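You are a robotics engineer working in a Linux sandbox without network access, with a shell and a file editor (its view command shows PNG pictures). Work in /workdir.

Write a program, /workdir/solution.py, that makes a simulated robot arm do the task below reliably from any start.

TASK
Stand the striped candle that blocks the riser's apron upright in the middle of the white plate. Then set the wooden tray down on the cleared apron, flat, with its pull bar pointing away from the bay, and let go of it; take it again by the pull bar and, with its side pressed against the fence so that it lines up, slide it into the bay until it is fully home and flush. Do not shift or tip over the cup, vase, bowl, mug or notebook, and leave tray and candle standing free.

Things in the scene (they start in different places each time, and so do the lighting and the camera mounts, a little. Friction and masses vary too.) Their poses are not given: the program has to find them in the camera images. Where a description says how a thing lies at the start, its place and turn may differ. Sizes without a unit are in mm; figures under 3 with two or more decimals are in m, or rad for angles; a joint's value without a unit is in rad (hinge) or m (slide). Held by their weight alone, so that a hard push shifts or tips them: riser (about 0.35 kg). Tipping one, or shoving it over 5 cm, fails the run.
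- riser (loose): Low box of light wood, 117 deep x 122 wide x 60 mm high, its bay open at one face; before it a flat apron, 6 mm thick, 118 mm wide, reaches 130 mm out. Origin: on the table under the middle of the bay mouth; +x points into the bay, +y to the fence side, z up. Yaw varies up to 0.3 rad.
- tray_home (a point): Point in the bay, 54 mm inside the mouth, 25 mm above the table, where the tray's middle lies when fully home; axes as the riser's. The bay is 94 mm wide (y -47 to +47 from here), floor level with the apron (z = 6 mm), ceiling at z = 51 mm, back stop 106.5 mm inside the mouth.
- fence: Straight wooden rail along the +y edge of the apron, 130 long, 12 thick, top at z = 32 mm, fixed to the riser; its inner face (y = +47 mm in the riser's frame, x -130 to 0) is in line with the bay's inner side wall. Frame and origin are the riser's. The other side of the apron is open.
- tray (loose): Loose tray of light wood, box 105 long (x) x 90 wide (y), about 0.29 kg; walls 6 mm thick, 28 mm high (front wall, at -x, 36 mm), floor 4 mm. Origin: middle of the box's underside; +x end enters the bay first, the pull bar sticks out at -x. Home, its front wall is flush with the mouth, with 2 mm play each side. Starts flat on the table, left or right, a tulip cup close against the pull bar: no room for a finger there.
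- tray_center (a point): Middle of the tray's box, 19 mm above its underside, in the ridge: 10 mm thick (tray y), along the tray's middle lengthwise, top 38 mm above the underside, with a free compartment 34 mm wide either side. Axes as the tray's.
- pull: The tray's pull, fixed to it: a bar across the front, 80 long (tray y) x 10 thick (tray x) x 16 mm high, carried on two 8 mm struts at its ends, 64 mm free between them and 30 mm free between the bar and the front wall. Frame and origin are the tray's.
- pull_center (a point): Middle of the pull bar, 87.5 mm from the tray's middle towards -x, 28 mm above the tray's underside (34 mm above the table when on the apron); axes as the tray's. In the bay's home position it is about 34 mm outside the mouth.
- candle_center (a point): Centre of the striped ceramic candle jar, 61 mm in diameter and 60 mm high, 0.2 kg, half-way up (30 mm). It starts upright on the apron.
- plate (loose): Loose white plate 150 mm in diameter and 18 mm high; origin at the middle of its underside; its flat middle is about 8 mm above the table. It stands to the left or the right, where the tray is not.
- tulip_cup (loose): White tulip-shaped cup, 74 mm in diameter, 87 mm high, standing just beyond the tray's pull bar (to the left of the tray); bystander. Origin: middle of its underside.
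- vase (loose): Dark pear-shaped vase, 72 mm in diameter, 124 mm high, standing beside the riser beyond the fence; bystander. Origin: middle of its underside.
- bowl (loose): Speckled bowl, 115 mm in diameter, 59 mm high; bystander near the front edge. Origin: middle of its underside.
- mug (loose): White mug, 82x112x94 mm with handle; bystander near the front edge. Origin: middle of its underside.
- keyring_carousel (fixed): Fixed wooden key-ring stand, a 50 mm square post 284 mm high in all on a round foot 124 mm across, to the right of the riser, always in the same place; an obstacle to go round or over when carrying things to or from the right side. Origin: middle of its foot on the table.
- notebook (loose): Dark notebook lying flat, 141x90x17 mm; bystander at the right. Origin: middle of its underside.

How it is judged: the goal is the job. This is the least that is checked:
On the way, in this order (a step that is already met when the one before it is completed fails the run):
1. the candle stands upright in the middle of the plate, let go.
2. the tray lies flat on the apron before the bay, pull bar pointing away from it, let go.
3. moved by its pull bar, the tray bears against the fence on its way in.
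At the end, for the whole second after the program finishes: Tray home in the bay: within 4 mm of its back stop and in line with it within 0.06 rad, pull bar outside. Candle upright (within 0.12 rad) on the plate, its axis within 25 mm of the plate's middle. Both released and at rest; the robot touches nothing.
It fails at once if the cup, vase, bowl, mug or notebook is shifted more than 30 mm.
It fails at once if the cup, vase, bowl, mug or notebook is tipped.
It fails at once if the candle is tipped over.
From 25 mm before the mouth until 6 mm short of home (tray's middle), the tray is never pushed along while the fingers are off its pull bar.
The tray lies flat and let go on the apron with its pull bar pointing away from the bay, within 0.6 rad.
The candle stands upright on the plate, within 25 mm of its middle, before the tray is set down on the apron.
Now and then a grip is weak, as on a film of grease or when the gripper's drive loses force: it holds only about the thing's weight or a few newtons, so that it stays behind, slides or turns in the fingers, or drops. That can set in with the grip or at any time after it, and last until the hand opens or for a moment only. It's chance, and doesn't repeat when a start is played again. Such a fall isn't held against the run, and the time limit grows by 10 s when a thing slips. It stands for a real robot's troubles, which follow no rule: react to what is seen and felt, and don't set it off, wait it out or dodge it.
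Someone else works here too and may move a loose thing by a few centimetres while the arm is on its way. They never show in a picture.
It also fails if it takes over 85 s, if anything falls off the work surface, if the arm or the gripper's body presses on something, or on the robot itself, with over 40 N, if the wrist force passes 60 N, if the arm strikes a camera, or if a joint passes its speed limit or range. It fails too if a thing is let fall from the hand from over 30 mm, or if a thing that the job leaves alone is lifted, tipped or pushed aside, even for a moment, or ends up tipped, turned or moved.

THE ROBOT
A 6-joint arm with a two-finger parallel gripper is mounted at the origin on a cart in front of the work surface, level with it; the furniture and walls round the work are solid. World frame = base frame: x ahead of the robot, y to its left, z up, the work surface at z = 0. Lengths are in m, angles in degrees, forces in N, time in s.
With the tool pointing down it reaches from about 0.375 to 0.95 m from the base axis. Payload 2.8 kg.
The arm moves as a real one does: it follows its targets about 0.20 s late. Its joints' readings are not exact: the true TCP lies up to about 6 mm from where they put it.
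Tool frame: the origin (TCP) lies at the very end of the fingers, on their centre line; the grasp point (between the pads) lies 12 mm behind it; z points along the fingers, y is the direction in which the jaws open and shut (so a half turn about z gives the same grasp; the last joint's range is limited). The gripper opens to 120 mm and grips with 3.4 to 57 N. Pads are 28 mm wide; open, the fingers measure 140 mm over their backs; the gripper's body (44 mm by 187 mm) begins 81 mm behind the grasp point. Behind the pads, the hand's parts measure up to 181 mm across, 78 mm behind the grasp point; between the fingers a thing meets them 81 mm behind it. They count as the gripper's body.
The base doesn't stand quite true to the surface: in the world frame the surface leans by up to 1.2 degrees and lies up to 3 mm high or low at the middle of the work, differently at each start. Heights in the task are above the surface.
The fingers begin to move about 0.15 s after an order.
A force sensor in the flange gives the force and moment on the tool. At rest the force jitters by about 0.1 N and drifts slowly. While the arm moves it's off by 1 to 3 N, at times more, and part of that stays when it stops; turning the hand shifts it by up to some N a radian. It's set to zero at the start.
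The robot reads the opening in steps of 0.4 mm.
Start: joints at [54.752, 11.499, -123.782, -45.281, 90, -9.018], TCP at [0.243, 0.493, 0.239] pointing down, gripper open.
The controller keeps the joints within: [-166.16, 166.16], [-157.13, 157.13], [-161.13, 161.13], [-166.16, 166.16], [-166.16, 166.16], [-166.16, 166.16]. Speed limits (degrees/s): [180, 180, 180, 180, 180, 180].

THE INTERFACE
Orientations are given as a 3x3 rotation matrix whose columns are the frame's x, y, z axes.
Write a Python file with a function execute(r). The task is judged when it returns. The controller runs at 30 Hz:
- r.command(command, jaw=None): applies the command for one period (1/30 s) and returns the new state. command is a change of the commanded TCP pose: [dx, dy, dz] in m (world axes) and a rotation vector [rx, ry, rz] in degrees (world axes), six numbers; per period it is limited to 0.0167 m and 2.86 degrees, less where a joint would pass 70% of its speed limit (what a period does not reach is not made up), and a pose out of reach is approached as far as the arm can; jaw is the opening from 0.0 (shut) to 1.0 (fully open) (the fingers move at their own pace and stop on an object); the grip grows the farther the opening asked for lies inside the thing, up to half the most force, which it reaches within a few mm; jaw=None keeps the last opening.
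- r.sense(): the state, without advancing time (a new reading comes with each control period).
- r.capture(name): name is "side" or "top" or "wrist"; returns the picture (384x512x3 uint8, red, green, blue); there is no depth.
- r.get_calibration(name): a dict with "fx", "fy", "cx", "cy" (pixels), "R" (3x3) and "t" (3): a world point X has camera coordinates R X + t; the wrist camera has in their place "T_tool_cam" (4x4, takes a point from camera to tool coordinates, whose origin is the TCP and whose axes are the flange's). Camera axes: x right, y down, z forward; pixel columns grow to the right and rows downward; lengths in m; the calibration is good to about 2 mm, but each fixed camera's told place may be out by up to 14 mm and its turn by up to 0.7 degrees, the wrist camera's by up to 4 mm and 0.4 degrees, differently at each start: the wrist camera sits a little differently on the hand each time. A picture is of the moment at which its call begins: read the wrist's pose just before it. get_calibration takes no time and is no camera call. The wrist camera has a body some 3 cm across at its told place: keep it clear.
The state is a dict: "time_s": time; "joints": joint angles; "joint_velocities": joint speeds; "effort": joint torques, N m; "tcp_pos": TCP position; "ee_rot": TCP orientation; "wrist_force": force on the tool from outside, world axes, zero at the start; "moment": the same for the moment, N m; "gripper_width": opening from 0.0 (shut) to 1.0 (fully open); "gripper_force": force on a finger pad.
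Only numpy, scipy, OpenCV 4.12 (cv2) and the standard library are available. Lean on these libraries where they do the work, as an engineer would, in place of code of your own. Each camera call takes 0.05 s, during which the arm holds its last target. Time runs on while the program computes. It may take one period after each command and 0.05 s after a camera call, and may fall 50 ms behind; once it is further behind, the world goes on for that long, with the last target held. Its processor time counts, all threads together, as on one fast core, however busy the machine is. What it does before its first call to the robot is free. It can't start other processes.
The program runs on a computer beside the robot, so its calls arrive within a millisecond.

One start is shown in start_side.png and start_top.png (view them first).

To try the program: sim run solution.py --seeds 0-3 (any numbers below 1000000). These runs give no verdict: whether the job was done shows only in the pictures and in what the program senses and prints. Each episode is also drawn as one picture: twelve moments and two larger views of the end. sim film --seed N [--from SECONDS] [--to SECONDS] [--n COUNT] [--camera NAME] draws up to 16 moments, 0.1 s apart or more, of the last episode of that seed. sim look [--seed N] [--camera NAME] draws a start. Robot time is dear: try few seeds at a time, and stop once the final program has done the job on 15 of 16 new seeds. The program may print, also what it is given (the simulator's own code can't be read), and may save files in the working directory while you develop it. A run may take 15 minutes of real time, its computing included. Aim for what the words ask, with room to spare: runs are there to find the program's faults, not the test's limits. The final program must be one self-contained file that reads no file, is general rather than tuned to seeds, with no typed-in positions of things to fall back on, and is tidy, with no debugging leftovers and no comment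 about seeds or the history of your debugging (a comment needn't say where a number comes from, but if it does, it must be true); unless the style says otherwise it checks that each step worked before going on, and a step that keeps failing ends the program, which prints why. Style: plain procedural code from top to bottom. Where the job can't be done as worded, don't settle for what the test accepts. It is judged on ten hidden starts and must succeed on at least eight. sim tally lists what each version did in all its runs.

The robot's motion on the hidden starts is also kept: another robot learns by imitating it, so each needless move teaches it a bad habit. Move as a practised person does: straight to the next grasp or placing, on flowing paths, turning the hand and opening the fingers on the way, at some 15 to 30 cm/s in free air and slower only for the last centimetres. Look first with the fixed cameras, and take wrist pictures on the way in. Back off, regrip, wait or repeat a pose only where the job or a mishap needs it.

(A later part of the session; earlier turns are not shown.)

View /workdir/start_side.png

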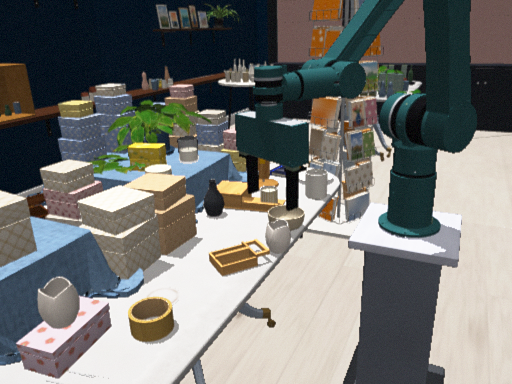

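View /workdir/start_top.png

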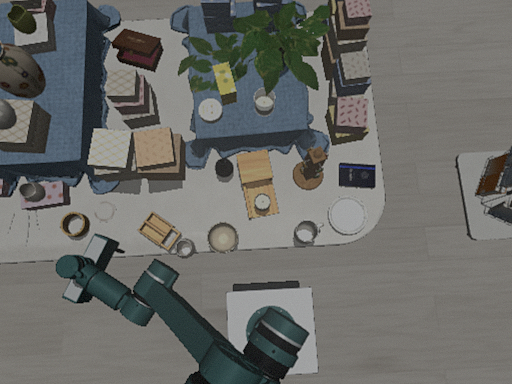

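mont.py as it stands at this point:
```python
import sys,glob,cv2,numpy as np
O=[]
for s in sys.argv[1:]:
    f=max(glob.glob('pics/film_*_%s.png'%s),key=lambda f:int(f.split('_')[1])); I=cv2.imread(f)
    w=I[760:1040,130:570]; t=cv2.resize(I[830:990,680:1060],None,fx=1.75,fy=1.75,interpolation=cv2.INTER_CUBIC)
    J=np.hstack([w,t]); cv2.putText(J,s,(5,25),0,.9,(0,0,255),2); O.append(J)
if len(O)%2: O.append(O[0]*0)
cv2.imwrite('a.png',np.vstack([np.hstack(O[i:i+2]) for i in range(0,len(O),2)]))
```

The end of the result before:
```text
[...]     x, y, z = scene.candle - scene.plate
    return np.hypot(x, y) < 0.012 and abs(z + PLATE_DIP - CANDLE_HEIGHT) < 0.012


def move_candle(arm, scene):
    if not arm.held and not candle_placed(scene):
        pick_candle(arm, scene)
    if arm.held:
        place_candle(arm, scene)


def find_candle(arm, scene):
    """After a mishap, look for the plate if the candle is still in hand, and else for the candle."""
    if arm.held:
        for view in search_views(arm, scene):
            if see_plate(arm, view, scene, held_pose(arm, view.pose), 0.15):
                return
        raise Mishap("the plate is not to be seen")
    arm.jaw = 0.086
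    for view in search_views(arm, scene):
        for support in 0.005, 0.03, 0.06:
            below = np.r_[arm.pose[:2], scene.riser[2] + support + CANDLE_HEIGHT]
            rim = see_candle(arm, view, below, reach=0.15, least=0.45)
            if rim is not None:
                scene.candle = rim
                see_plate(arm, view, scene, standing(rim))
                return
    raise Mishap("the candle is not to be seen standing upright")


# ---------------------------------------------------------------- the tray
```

```bash
cd /workdir && export OPENBLAS_NUM_THREADS=1; md5sum solution.py; sim run solution.py --seeds 315,400-404 | grep -v -e drawn -e printed:; sim tally | tail -1; python3 mont.py 315 400 401 402 403 404
```

View /workdir/a.png

```text
c5f52238a55fd7aa070e9da108ccb1b7  solution.py
seed 315: ran (27.92 s, 0.12 s of it while the program computed)
  peaks (forces smoothed over 0.04 s; joint_speed as a share of its limit): {'wrist_N': 14.58, 'joint_speed': 0.44}
    Done: the candle stands on the plate and the tray is home.
seed 400: ran (27.32 s, 0.15 s of it while the program computed)
  peaks (forces smoothed over 0.04 s; joint_speed as a share of its limit): {'wrist_N': 13.71, 'joint_speed': 0.6}
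    Done: the candle stands on the plate and the tray is home.
seed 401: ran (27.42 s, 0.16 s of it while the program computed)
  peaks (forces smoothed over 0.04 s; joint_speed as a share of its limit): {'wrist_N': 16.52, 'joint_speed': 0.45}; upsets: ['plate was moved 19 mm at 5.9 s']
    Done: the candle stands on the plate and the tray is home.
seed 402: ran (26.85 s, 0.15 s of it while the program computed)
  peaks (forces smoothed over 0.04 s; joint_speed as a share of its limit): {'wrist_N': 11.42, 'joint_speed': 0.43}; upsets: ['plate was moved 20 mm at 5.4 s']
    Done: the candle stands on the plate and the tray is home.
seed 403: ran (26.57 s, 0.14 s of it while the program computed)
  peaks (forces smoothed over 0.04 s; joint_speed as a share of its limit): {'wrist_N': 16.17, 'joint_speed': 0.44}
    Done: the candle stands on the plate and the tray is home.
seed 404: ran (28.32 s, 0.08 s of it while the program computed)
  peaks (forces smoothed over 0.04 s; joint_speed as a share of its limit): {'wrist_N': 15.49, 'joint_speed': 0.44}
    Done: the candle stands on the plate and the tray is home.
6 run
version 26, solution.py as it stands: 6 runs, on seeds 315,400-404; peak wrist force 16 N, highest fall 26 mm, largest shift of a thing to be left alone 269 mm
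```

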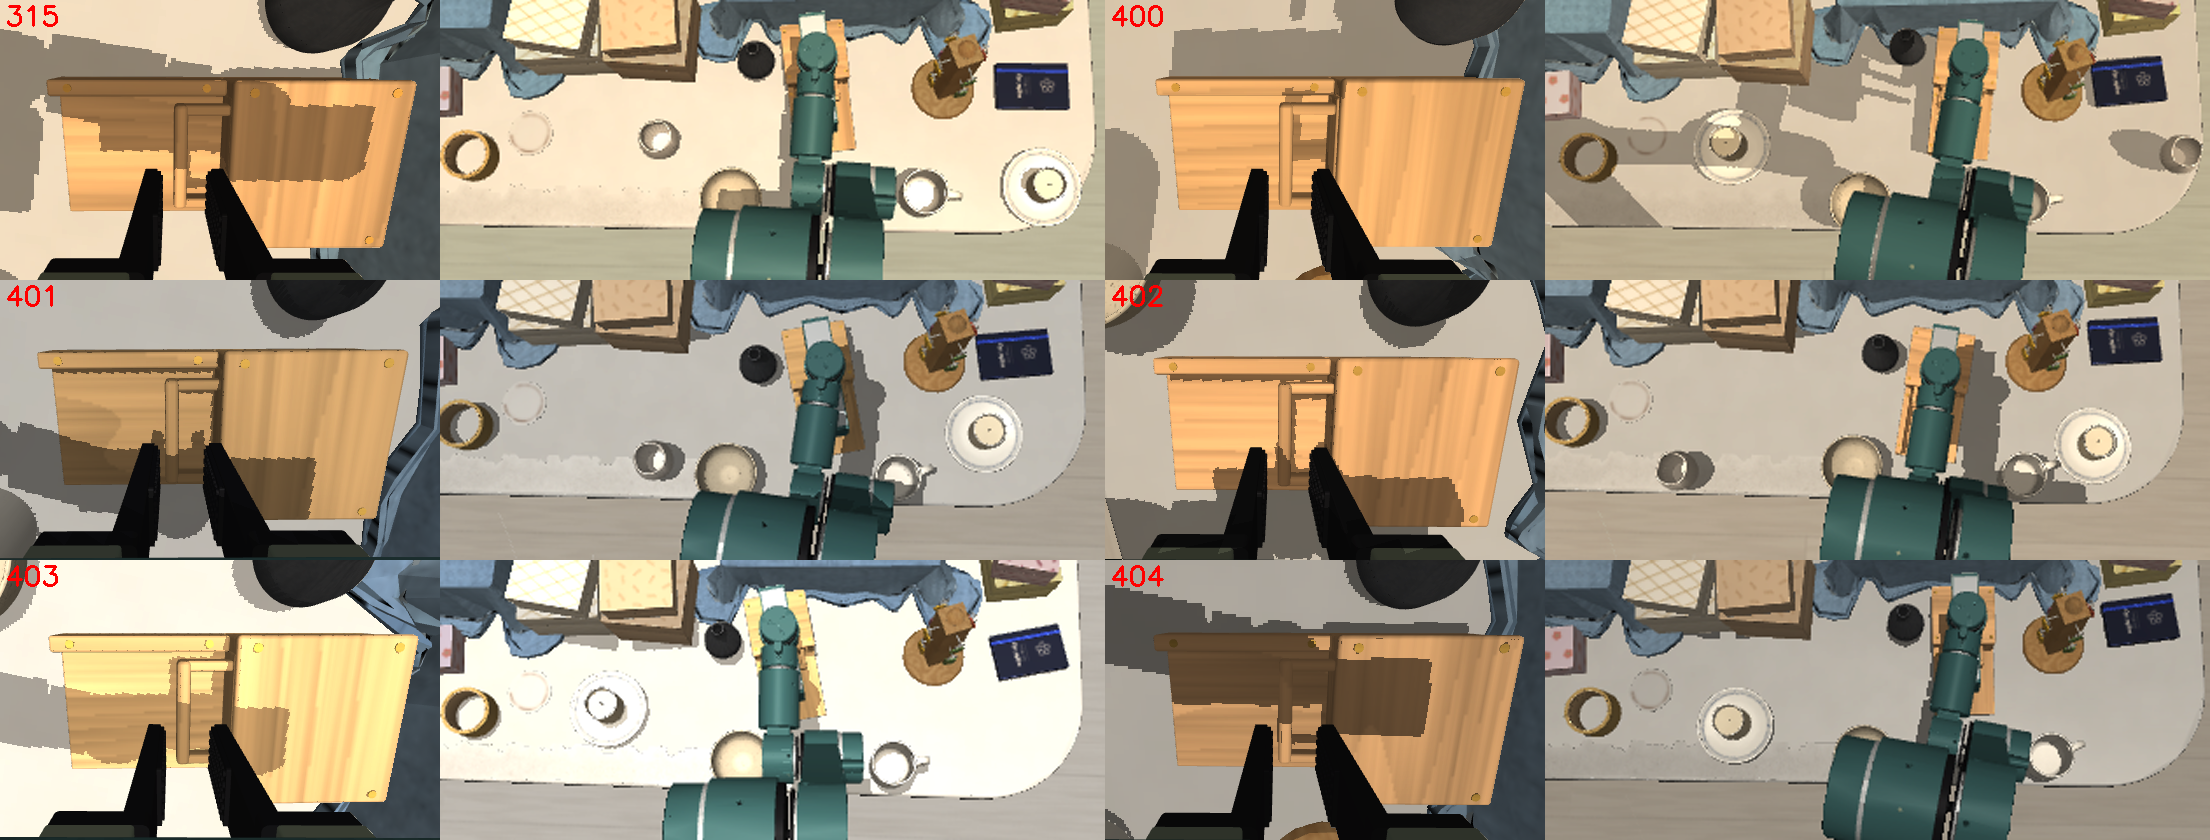

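```bash
cd /workdir && for s in 403 404; do sim film --seed $s --camera top --n 2 >/dev/null; done; python3 -c "
import cv2,glob,numpy as np
cv2.imwrite('a.png',np.vstack([cv2.imread(glob.glob('pics/part_*_%d.png'%s)[-1]) for s in (403,404)]))"
```

View /workdir/a.png

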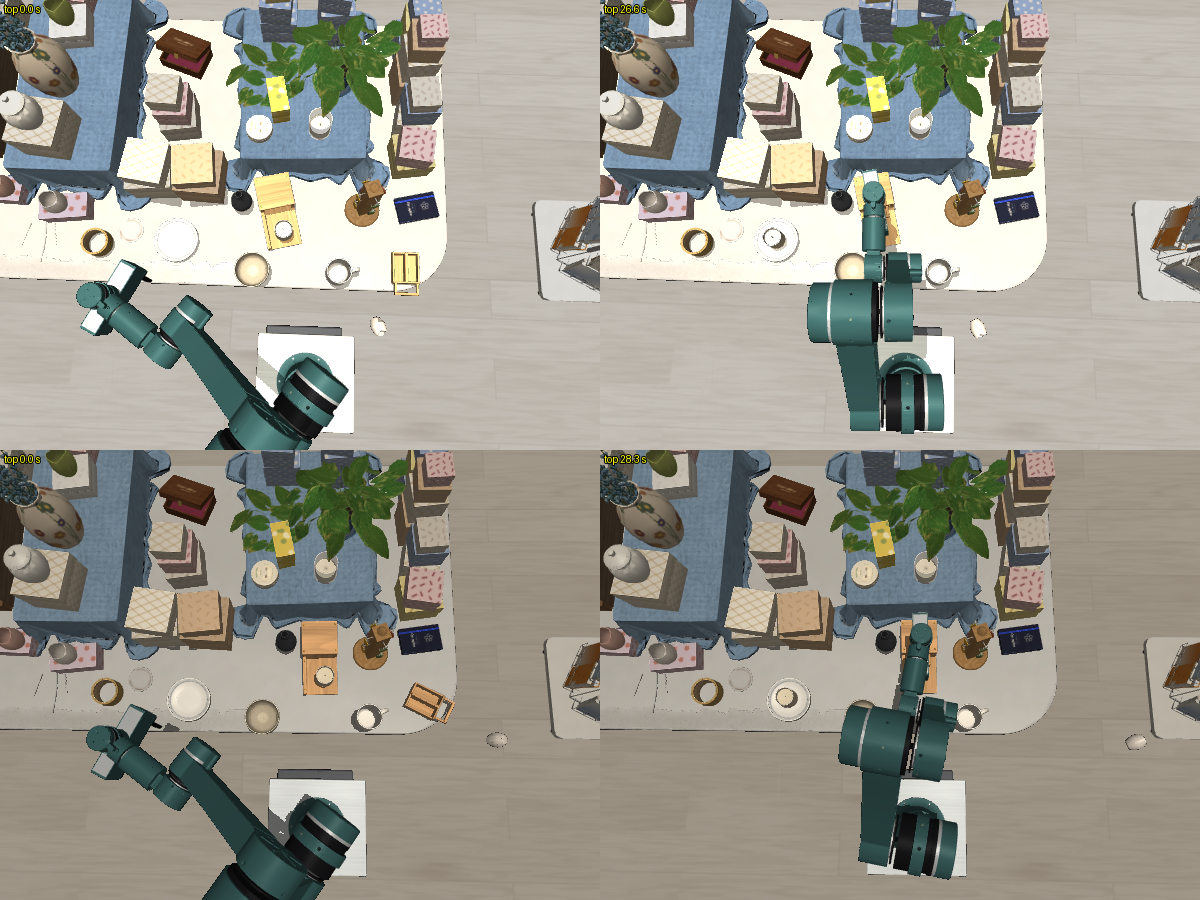

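```bash
cd /workdir && export OPENBLAS_NUM_THREADS=1; sim run solution.py --seeds 405-410 | grep -v -e drawn -e printed:; sim tally | tail -1; python3 mont.py 405 406 407 408 409 410
```

View /workdir/a.png

```text
seed 405: ran (27.9 s, 0.1 s of it while the program computed)
  peaks (forces smoothed over 0.04 s; joint_speed as a share of its limit): {'wrist_N': 15.05, 'joint_speed': 0.47}
    Done: the candle stands on the plate and the tray is home.
seed 406: ran (26.62 s, 0.09 s of it while the program computed)
  peaks (forces smoothed over 0.04 s; joint_speed as a share of its limit): {'wrist_N': 15.55, 'joint_speed': 0.44}
    Done: the candle stands on the plate and the tray is home.
seed 407: ran (27.06 s, 0.09 s of it while the program computed)
  peaks (forces smoothed over 0.04 s; joint_speed as a share of its limit): {'wrist_N': 14.94, 'joint_speed': 0.43}
    Done: the candle stands on the plate and the tray is home.
seed 408: ran (28.45 s, 0.1 s of it while the program computed)
  peaks (forces smoothed over 0.04 s; joint_speed as a share of its limit): {'wrist_N': 11.87, 'joint_speed': 0.43}; upsets: ['plate was moved 26 mm at 0.8 s']
    Done: the candle stands on the plate and the tray is home.
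seed 409: ran (27.93 s, 0.13 s of it while the program computed)
  peaks (forces smoothed over 0.04 s; joint_speed as a share of its limit): {'wrist_N': 14.1, 'joint_speed': 0.45}
    Done: the candle stands on the plate and the tray is home.
seed 410: ran (28.33 s, 0.17 s of it while the program computed)
  peaks (forces smoothed over 0.04 s; joint_speed as a share of its limit): {'wrist_N': 13.09, 'joint_speed': 0.43}
    Done: the candle stands on the plate and the tray is home.
6 run
version 26, solution.py as it stands: 12 runs, on seeds 315,400-410; peak wrist force 16 N, highest fall 26 mm, largest shift of a thing to be left alone 269 mm
```

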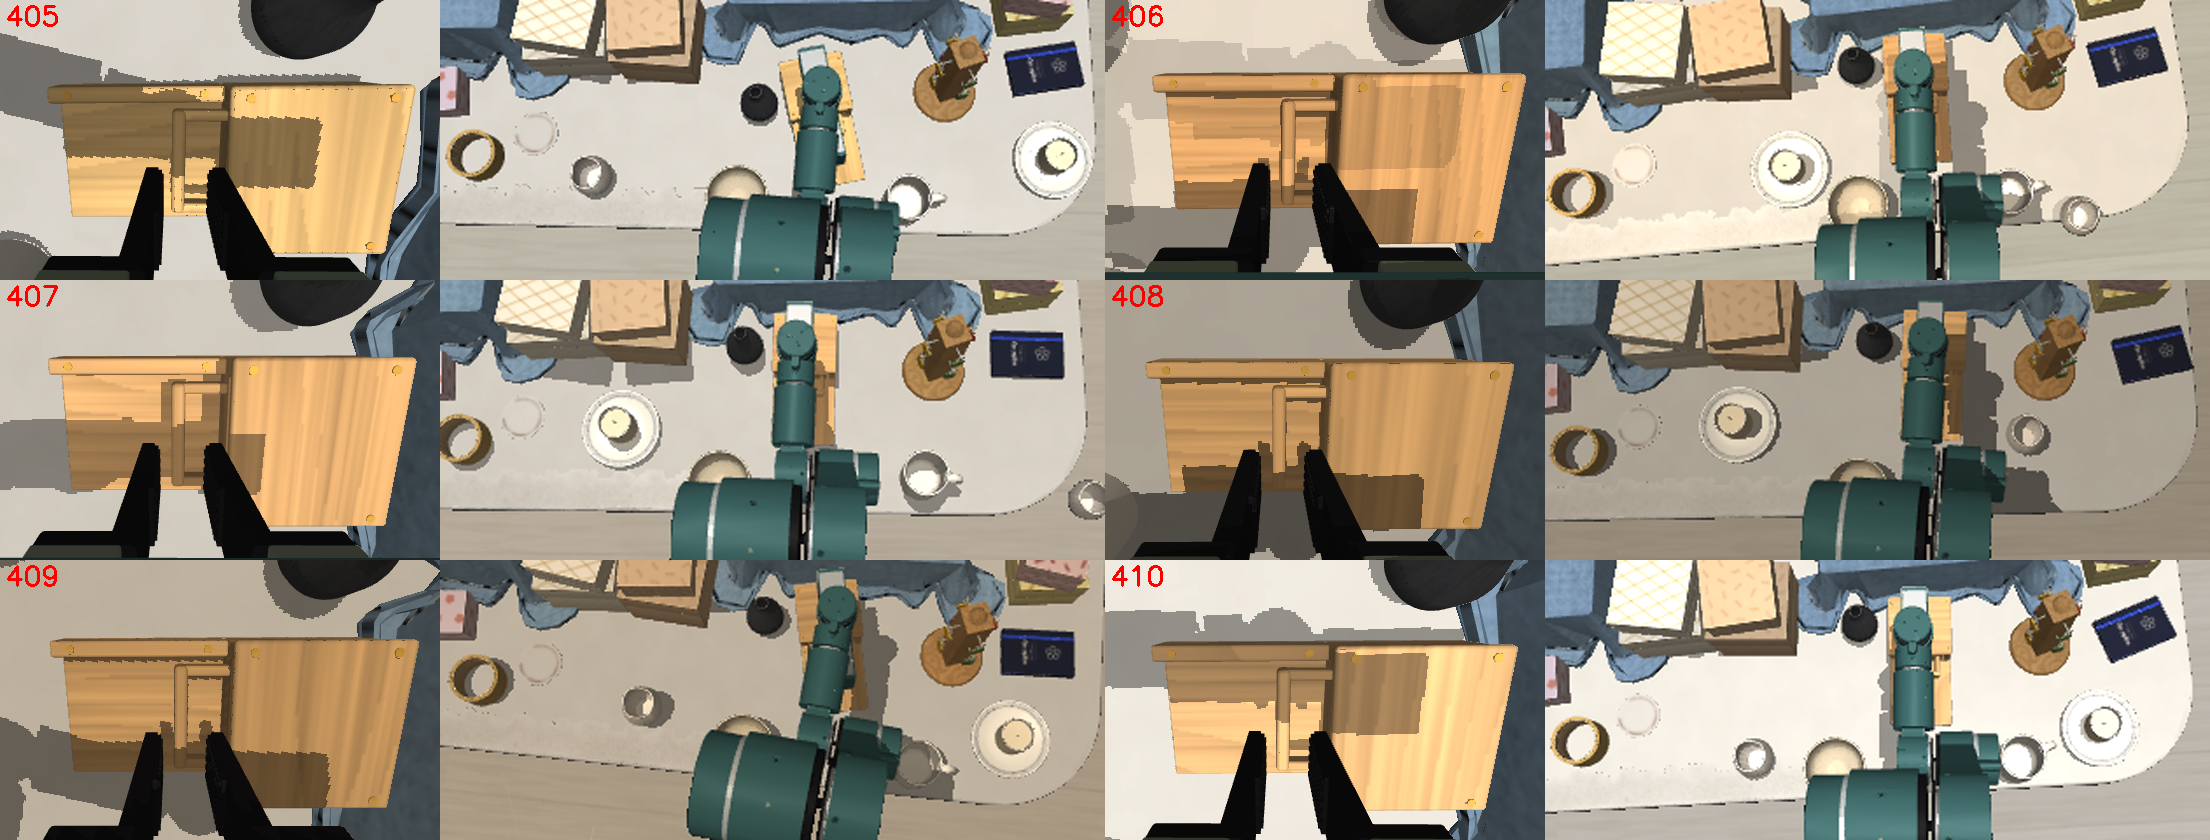

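```bash
cd /workdir && export OPENBLAS_NUM_THREADS=1; sim run solution.py --seeds 411-415 | grep -v -e drawn -e printed:; sim tally | tail -1; md5sum solution.py; for s in $(seq 400 415); do sim film --seed $s --camera top --n 2 >/dev/null; done; python3 -c "
import cv2,numpy as np,glob
O=[]
for s in range(400,416):
  I=cv2.imread(max(glob.glob('pics/part_*_%d.png'%s),key=lambda f:int(f.split('_')[1]))); a,b=I[:,:600],I[:,600:]
  c=lambda x:x[135:324,:516]
  J=np.hstack([c(a),c(b)]); cv2.putText(J,str(s),(5,25),0,.9,(0,0,255),2); O.append(J)
cv2.imwrite('b.png',np.vstack([np.hstack(O[i:i+2]) for i in range(0,16,2)]))"; python3 mont.py 411 412 413 414 415
```

View /workdir/a.png

View /workdir/b.png

```text
seed 411: ran (28.24 s, 0.11 s of it while the program computed)
  peaks (forces smoothed over 0.04 s; joint_speed as a share of its limit): {'wrist_N': 12.39, 'joint_speed': 0.44}; upsets: ['plate was moved 29 mm at 6.0 s']
    Done: the candle stands on the plate and the tray is home.
seed 412: ran (25.3 s, 0.13 s of it while the program computed)
  peaks (forces smoothed over 0.04 s; joint_speed as a share of its limit): {'wrist_N': 11.82, 'joint_speed': 0.61}
    Done: the candle stands on the plate and the tray is home.
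seed 413: ran (28.26 s, 0.16 s of it while the program computed)
  peaks (forces smoothed over 0.04 s; joint_speed as a share of its limit): {'wrist_N': 14.75, 'joint_speed': 0.42}; upsets: ['plate was moved 29 mm at 6.0 s']
    Done: the candle stands on the plate and the tray is home.
seed 414: ran (31.56 s, 0.12 s of it while the program computed)
  peaks (forces smoothed over 0.04 s; joint_speed as a share of its limit): {'wrist_N': 12.57, 'joint_speed': 0.43}
    Trying again: the tray is not fully home.
    Done: the candle stands on the plate and the tray is home.
seed 415: ran (31.7 s, 0.17 s of it while the program computed)
  peaks (forces smoothed over 0.04 s; joint_speed as a share of its limit): {'wrist_N': 11.66, 'joint_speed': 0.51}
    Trying again: the tray is not fully home.
    Done: the candle stands on the plate and the tray is home.
5 run
version 26, solution.py as it stands: 17 runs, on seeds 315,400-415; peak wrist force 16 N, highest fall 26 mm, largest shift of a thing to be left alone 269 mm
c5f52238a55fd7aa070e9da108ccb1b7  solution.py
```

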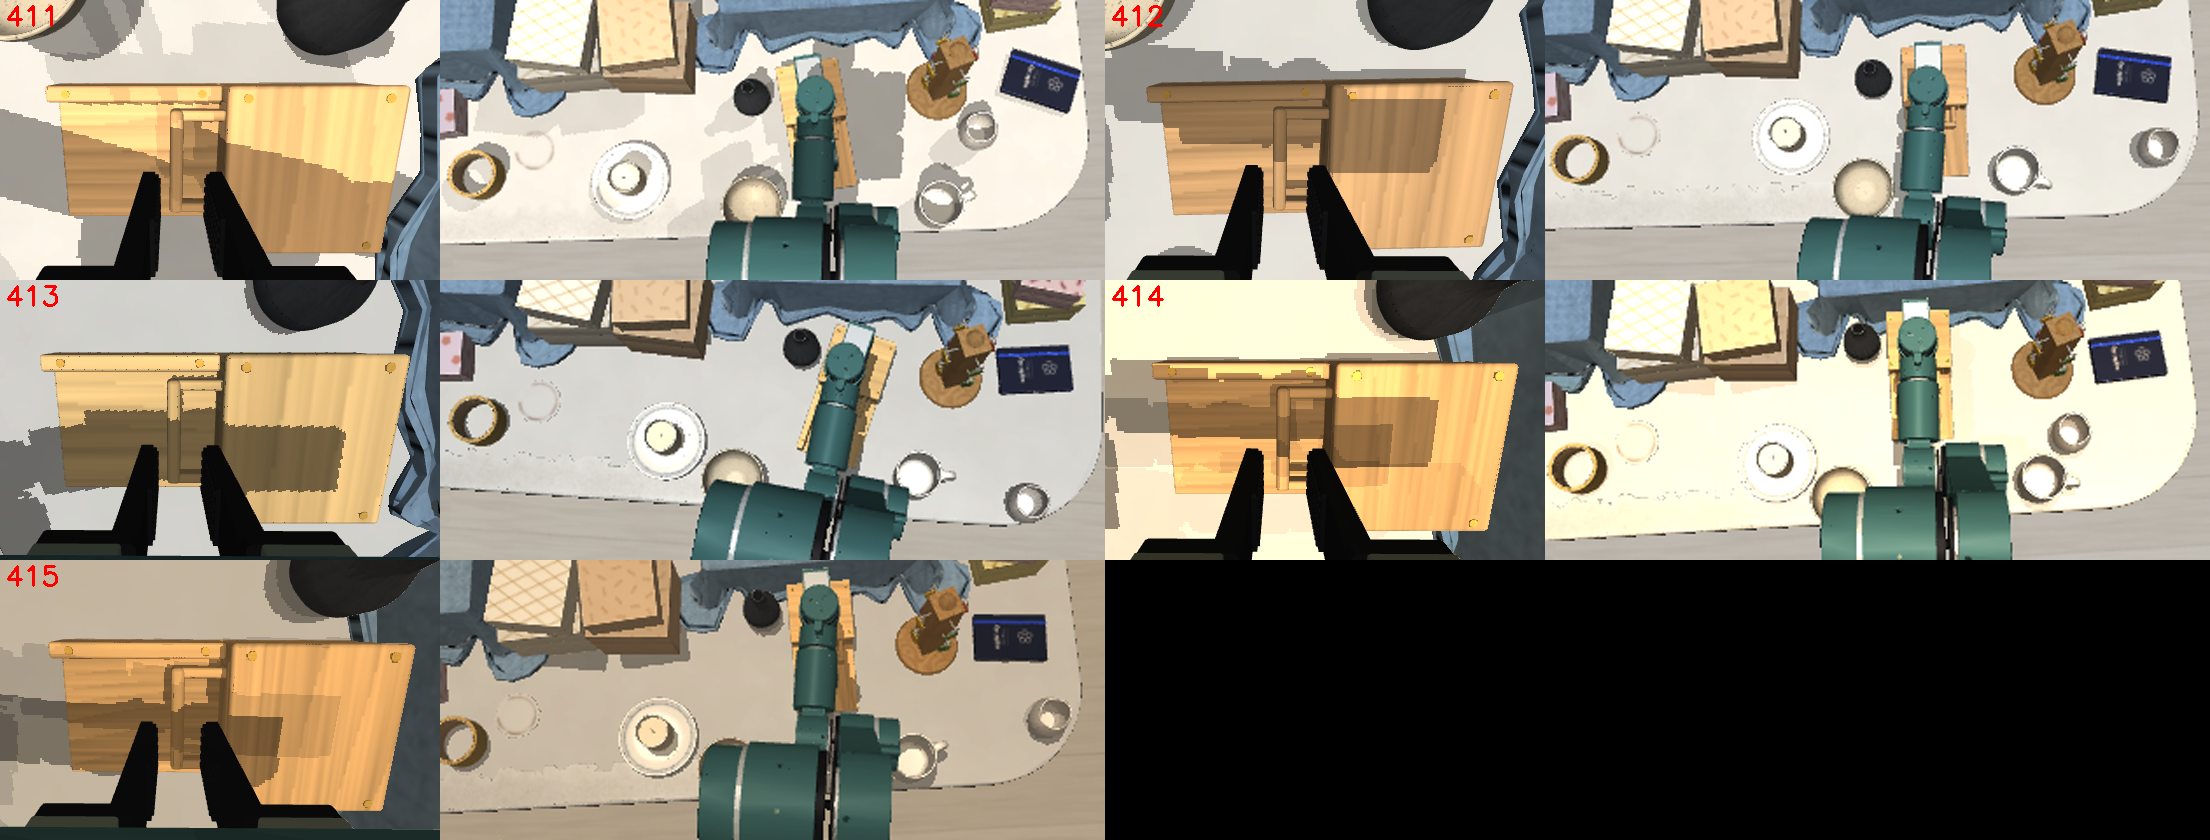

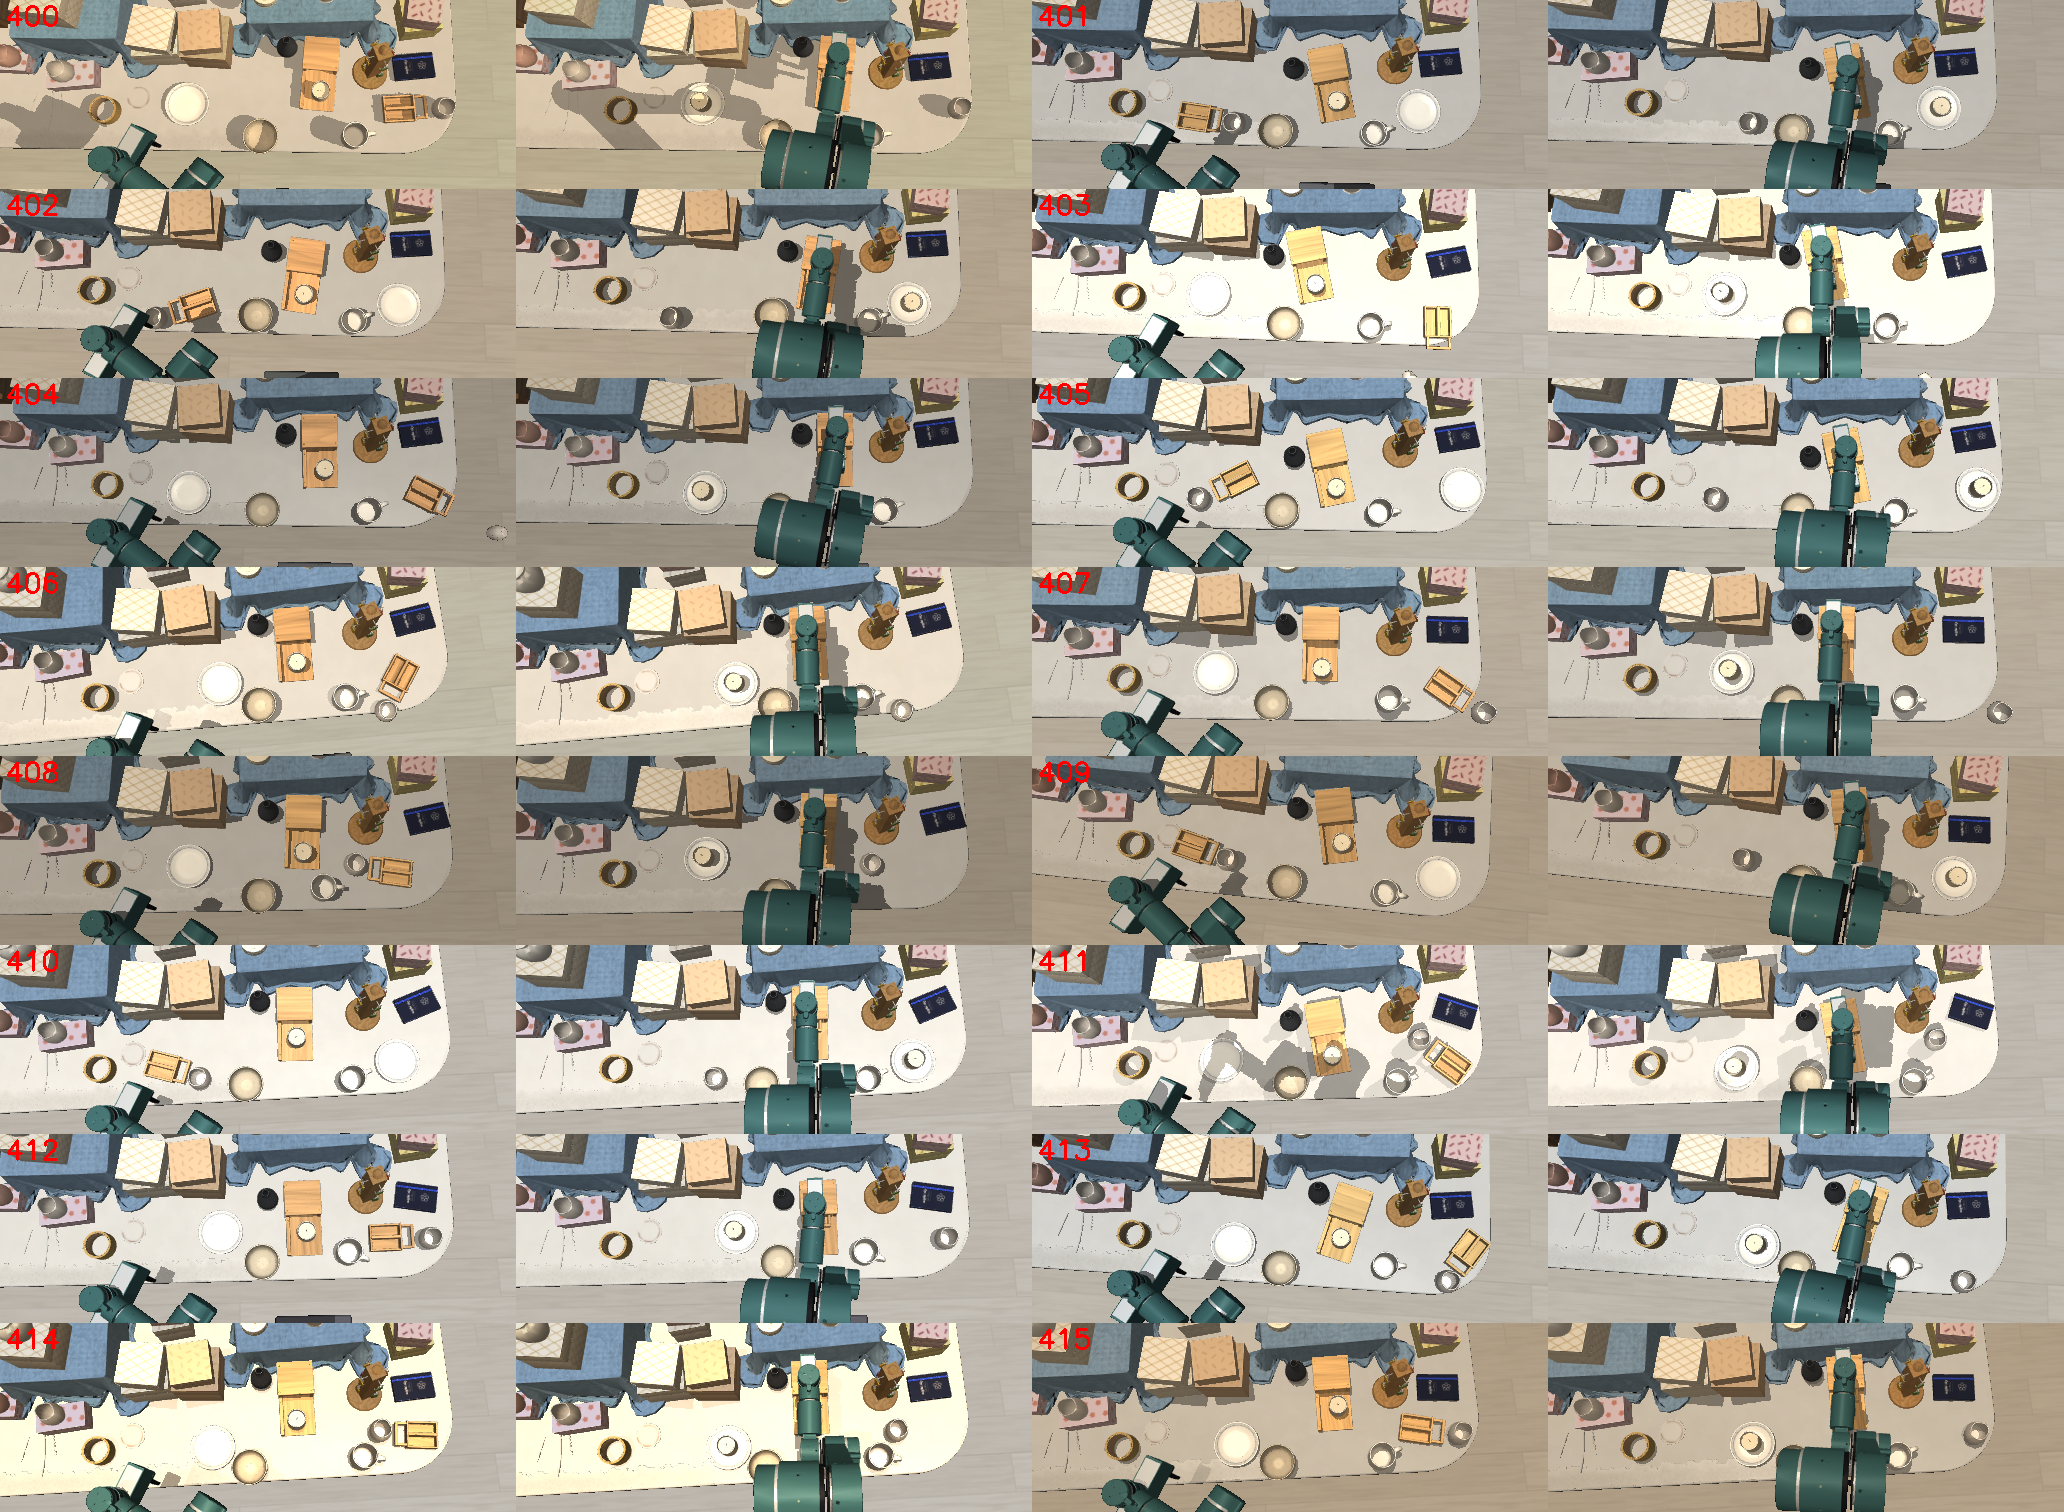

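```bash
cd /workdir && md5sum solution.py; wc -l solution.py; grep -n -i -E 'seed|debug|pickle|open\(|print\(|^import|^from' solution.py; python3 - <<'E'
import ast,re
s=open('solution.py').read()
names=[n.name for n in ast.parse(s).body if isinstance(n,ast.FunctionDef)]+re.findall(r'^([A-Z_]+) =',s,re.M)
print('unused:',[n for n in names if len(re.findall(r'\b'+n+r'\b',s))<2])
E
```

```text
c5f52238a55fd7aa070e9da108ccb1b7  solution.py
1138 solution.py
6:import itertools
7:from types import SimpleNamespace
9:import cv2
10:import numpy as np
11:from scipy.optimize import least_squares
1117:                print(f"Trying again: {mishap}.")
1136:        print(f"Stopped: {why}.")
1138:    print("Done: the candle stands on the plate and the tray is home.")
unused: ['execute']
```

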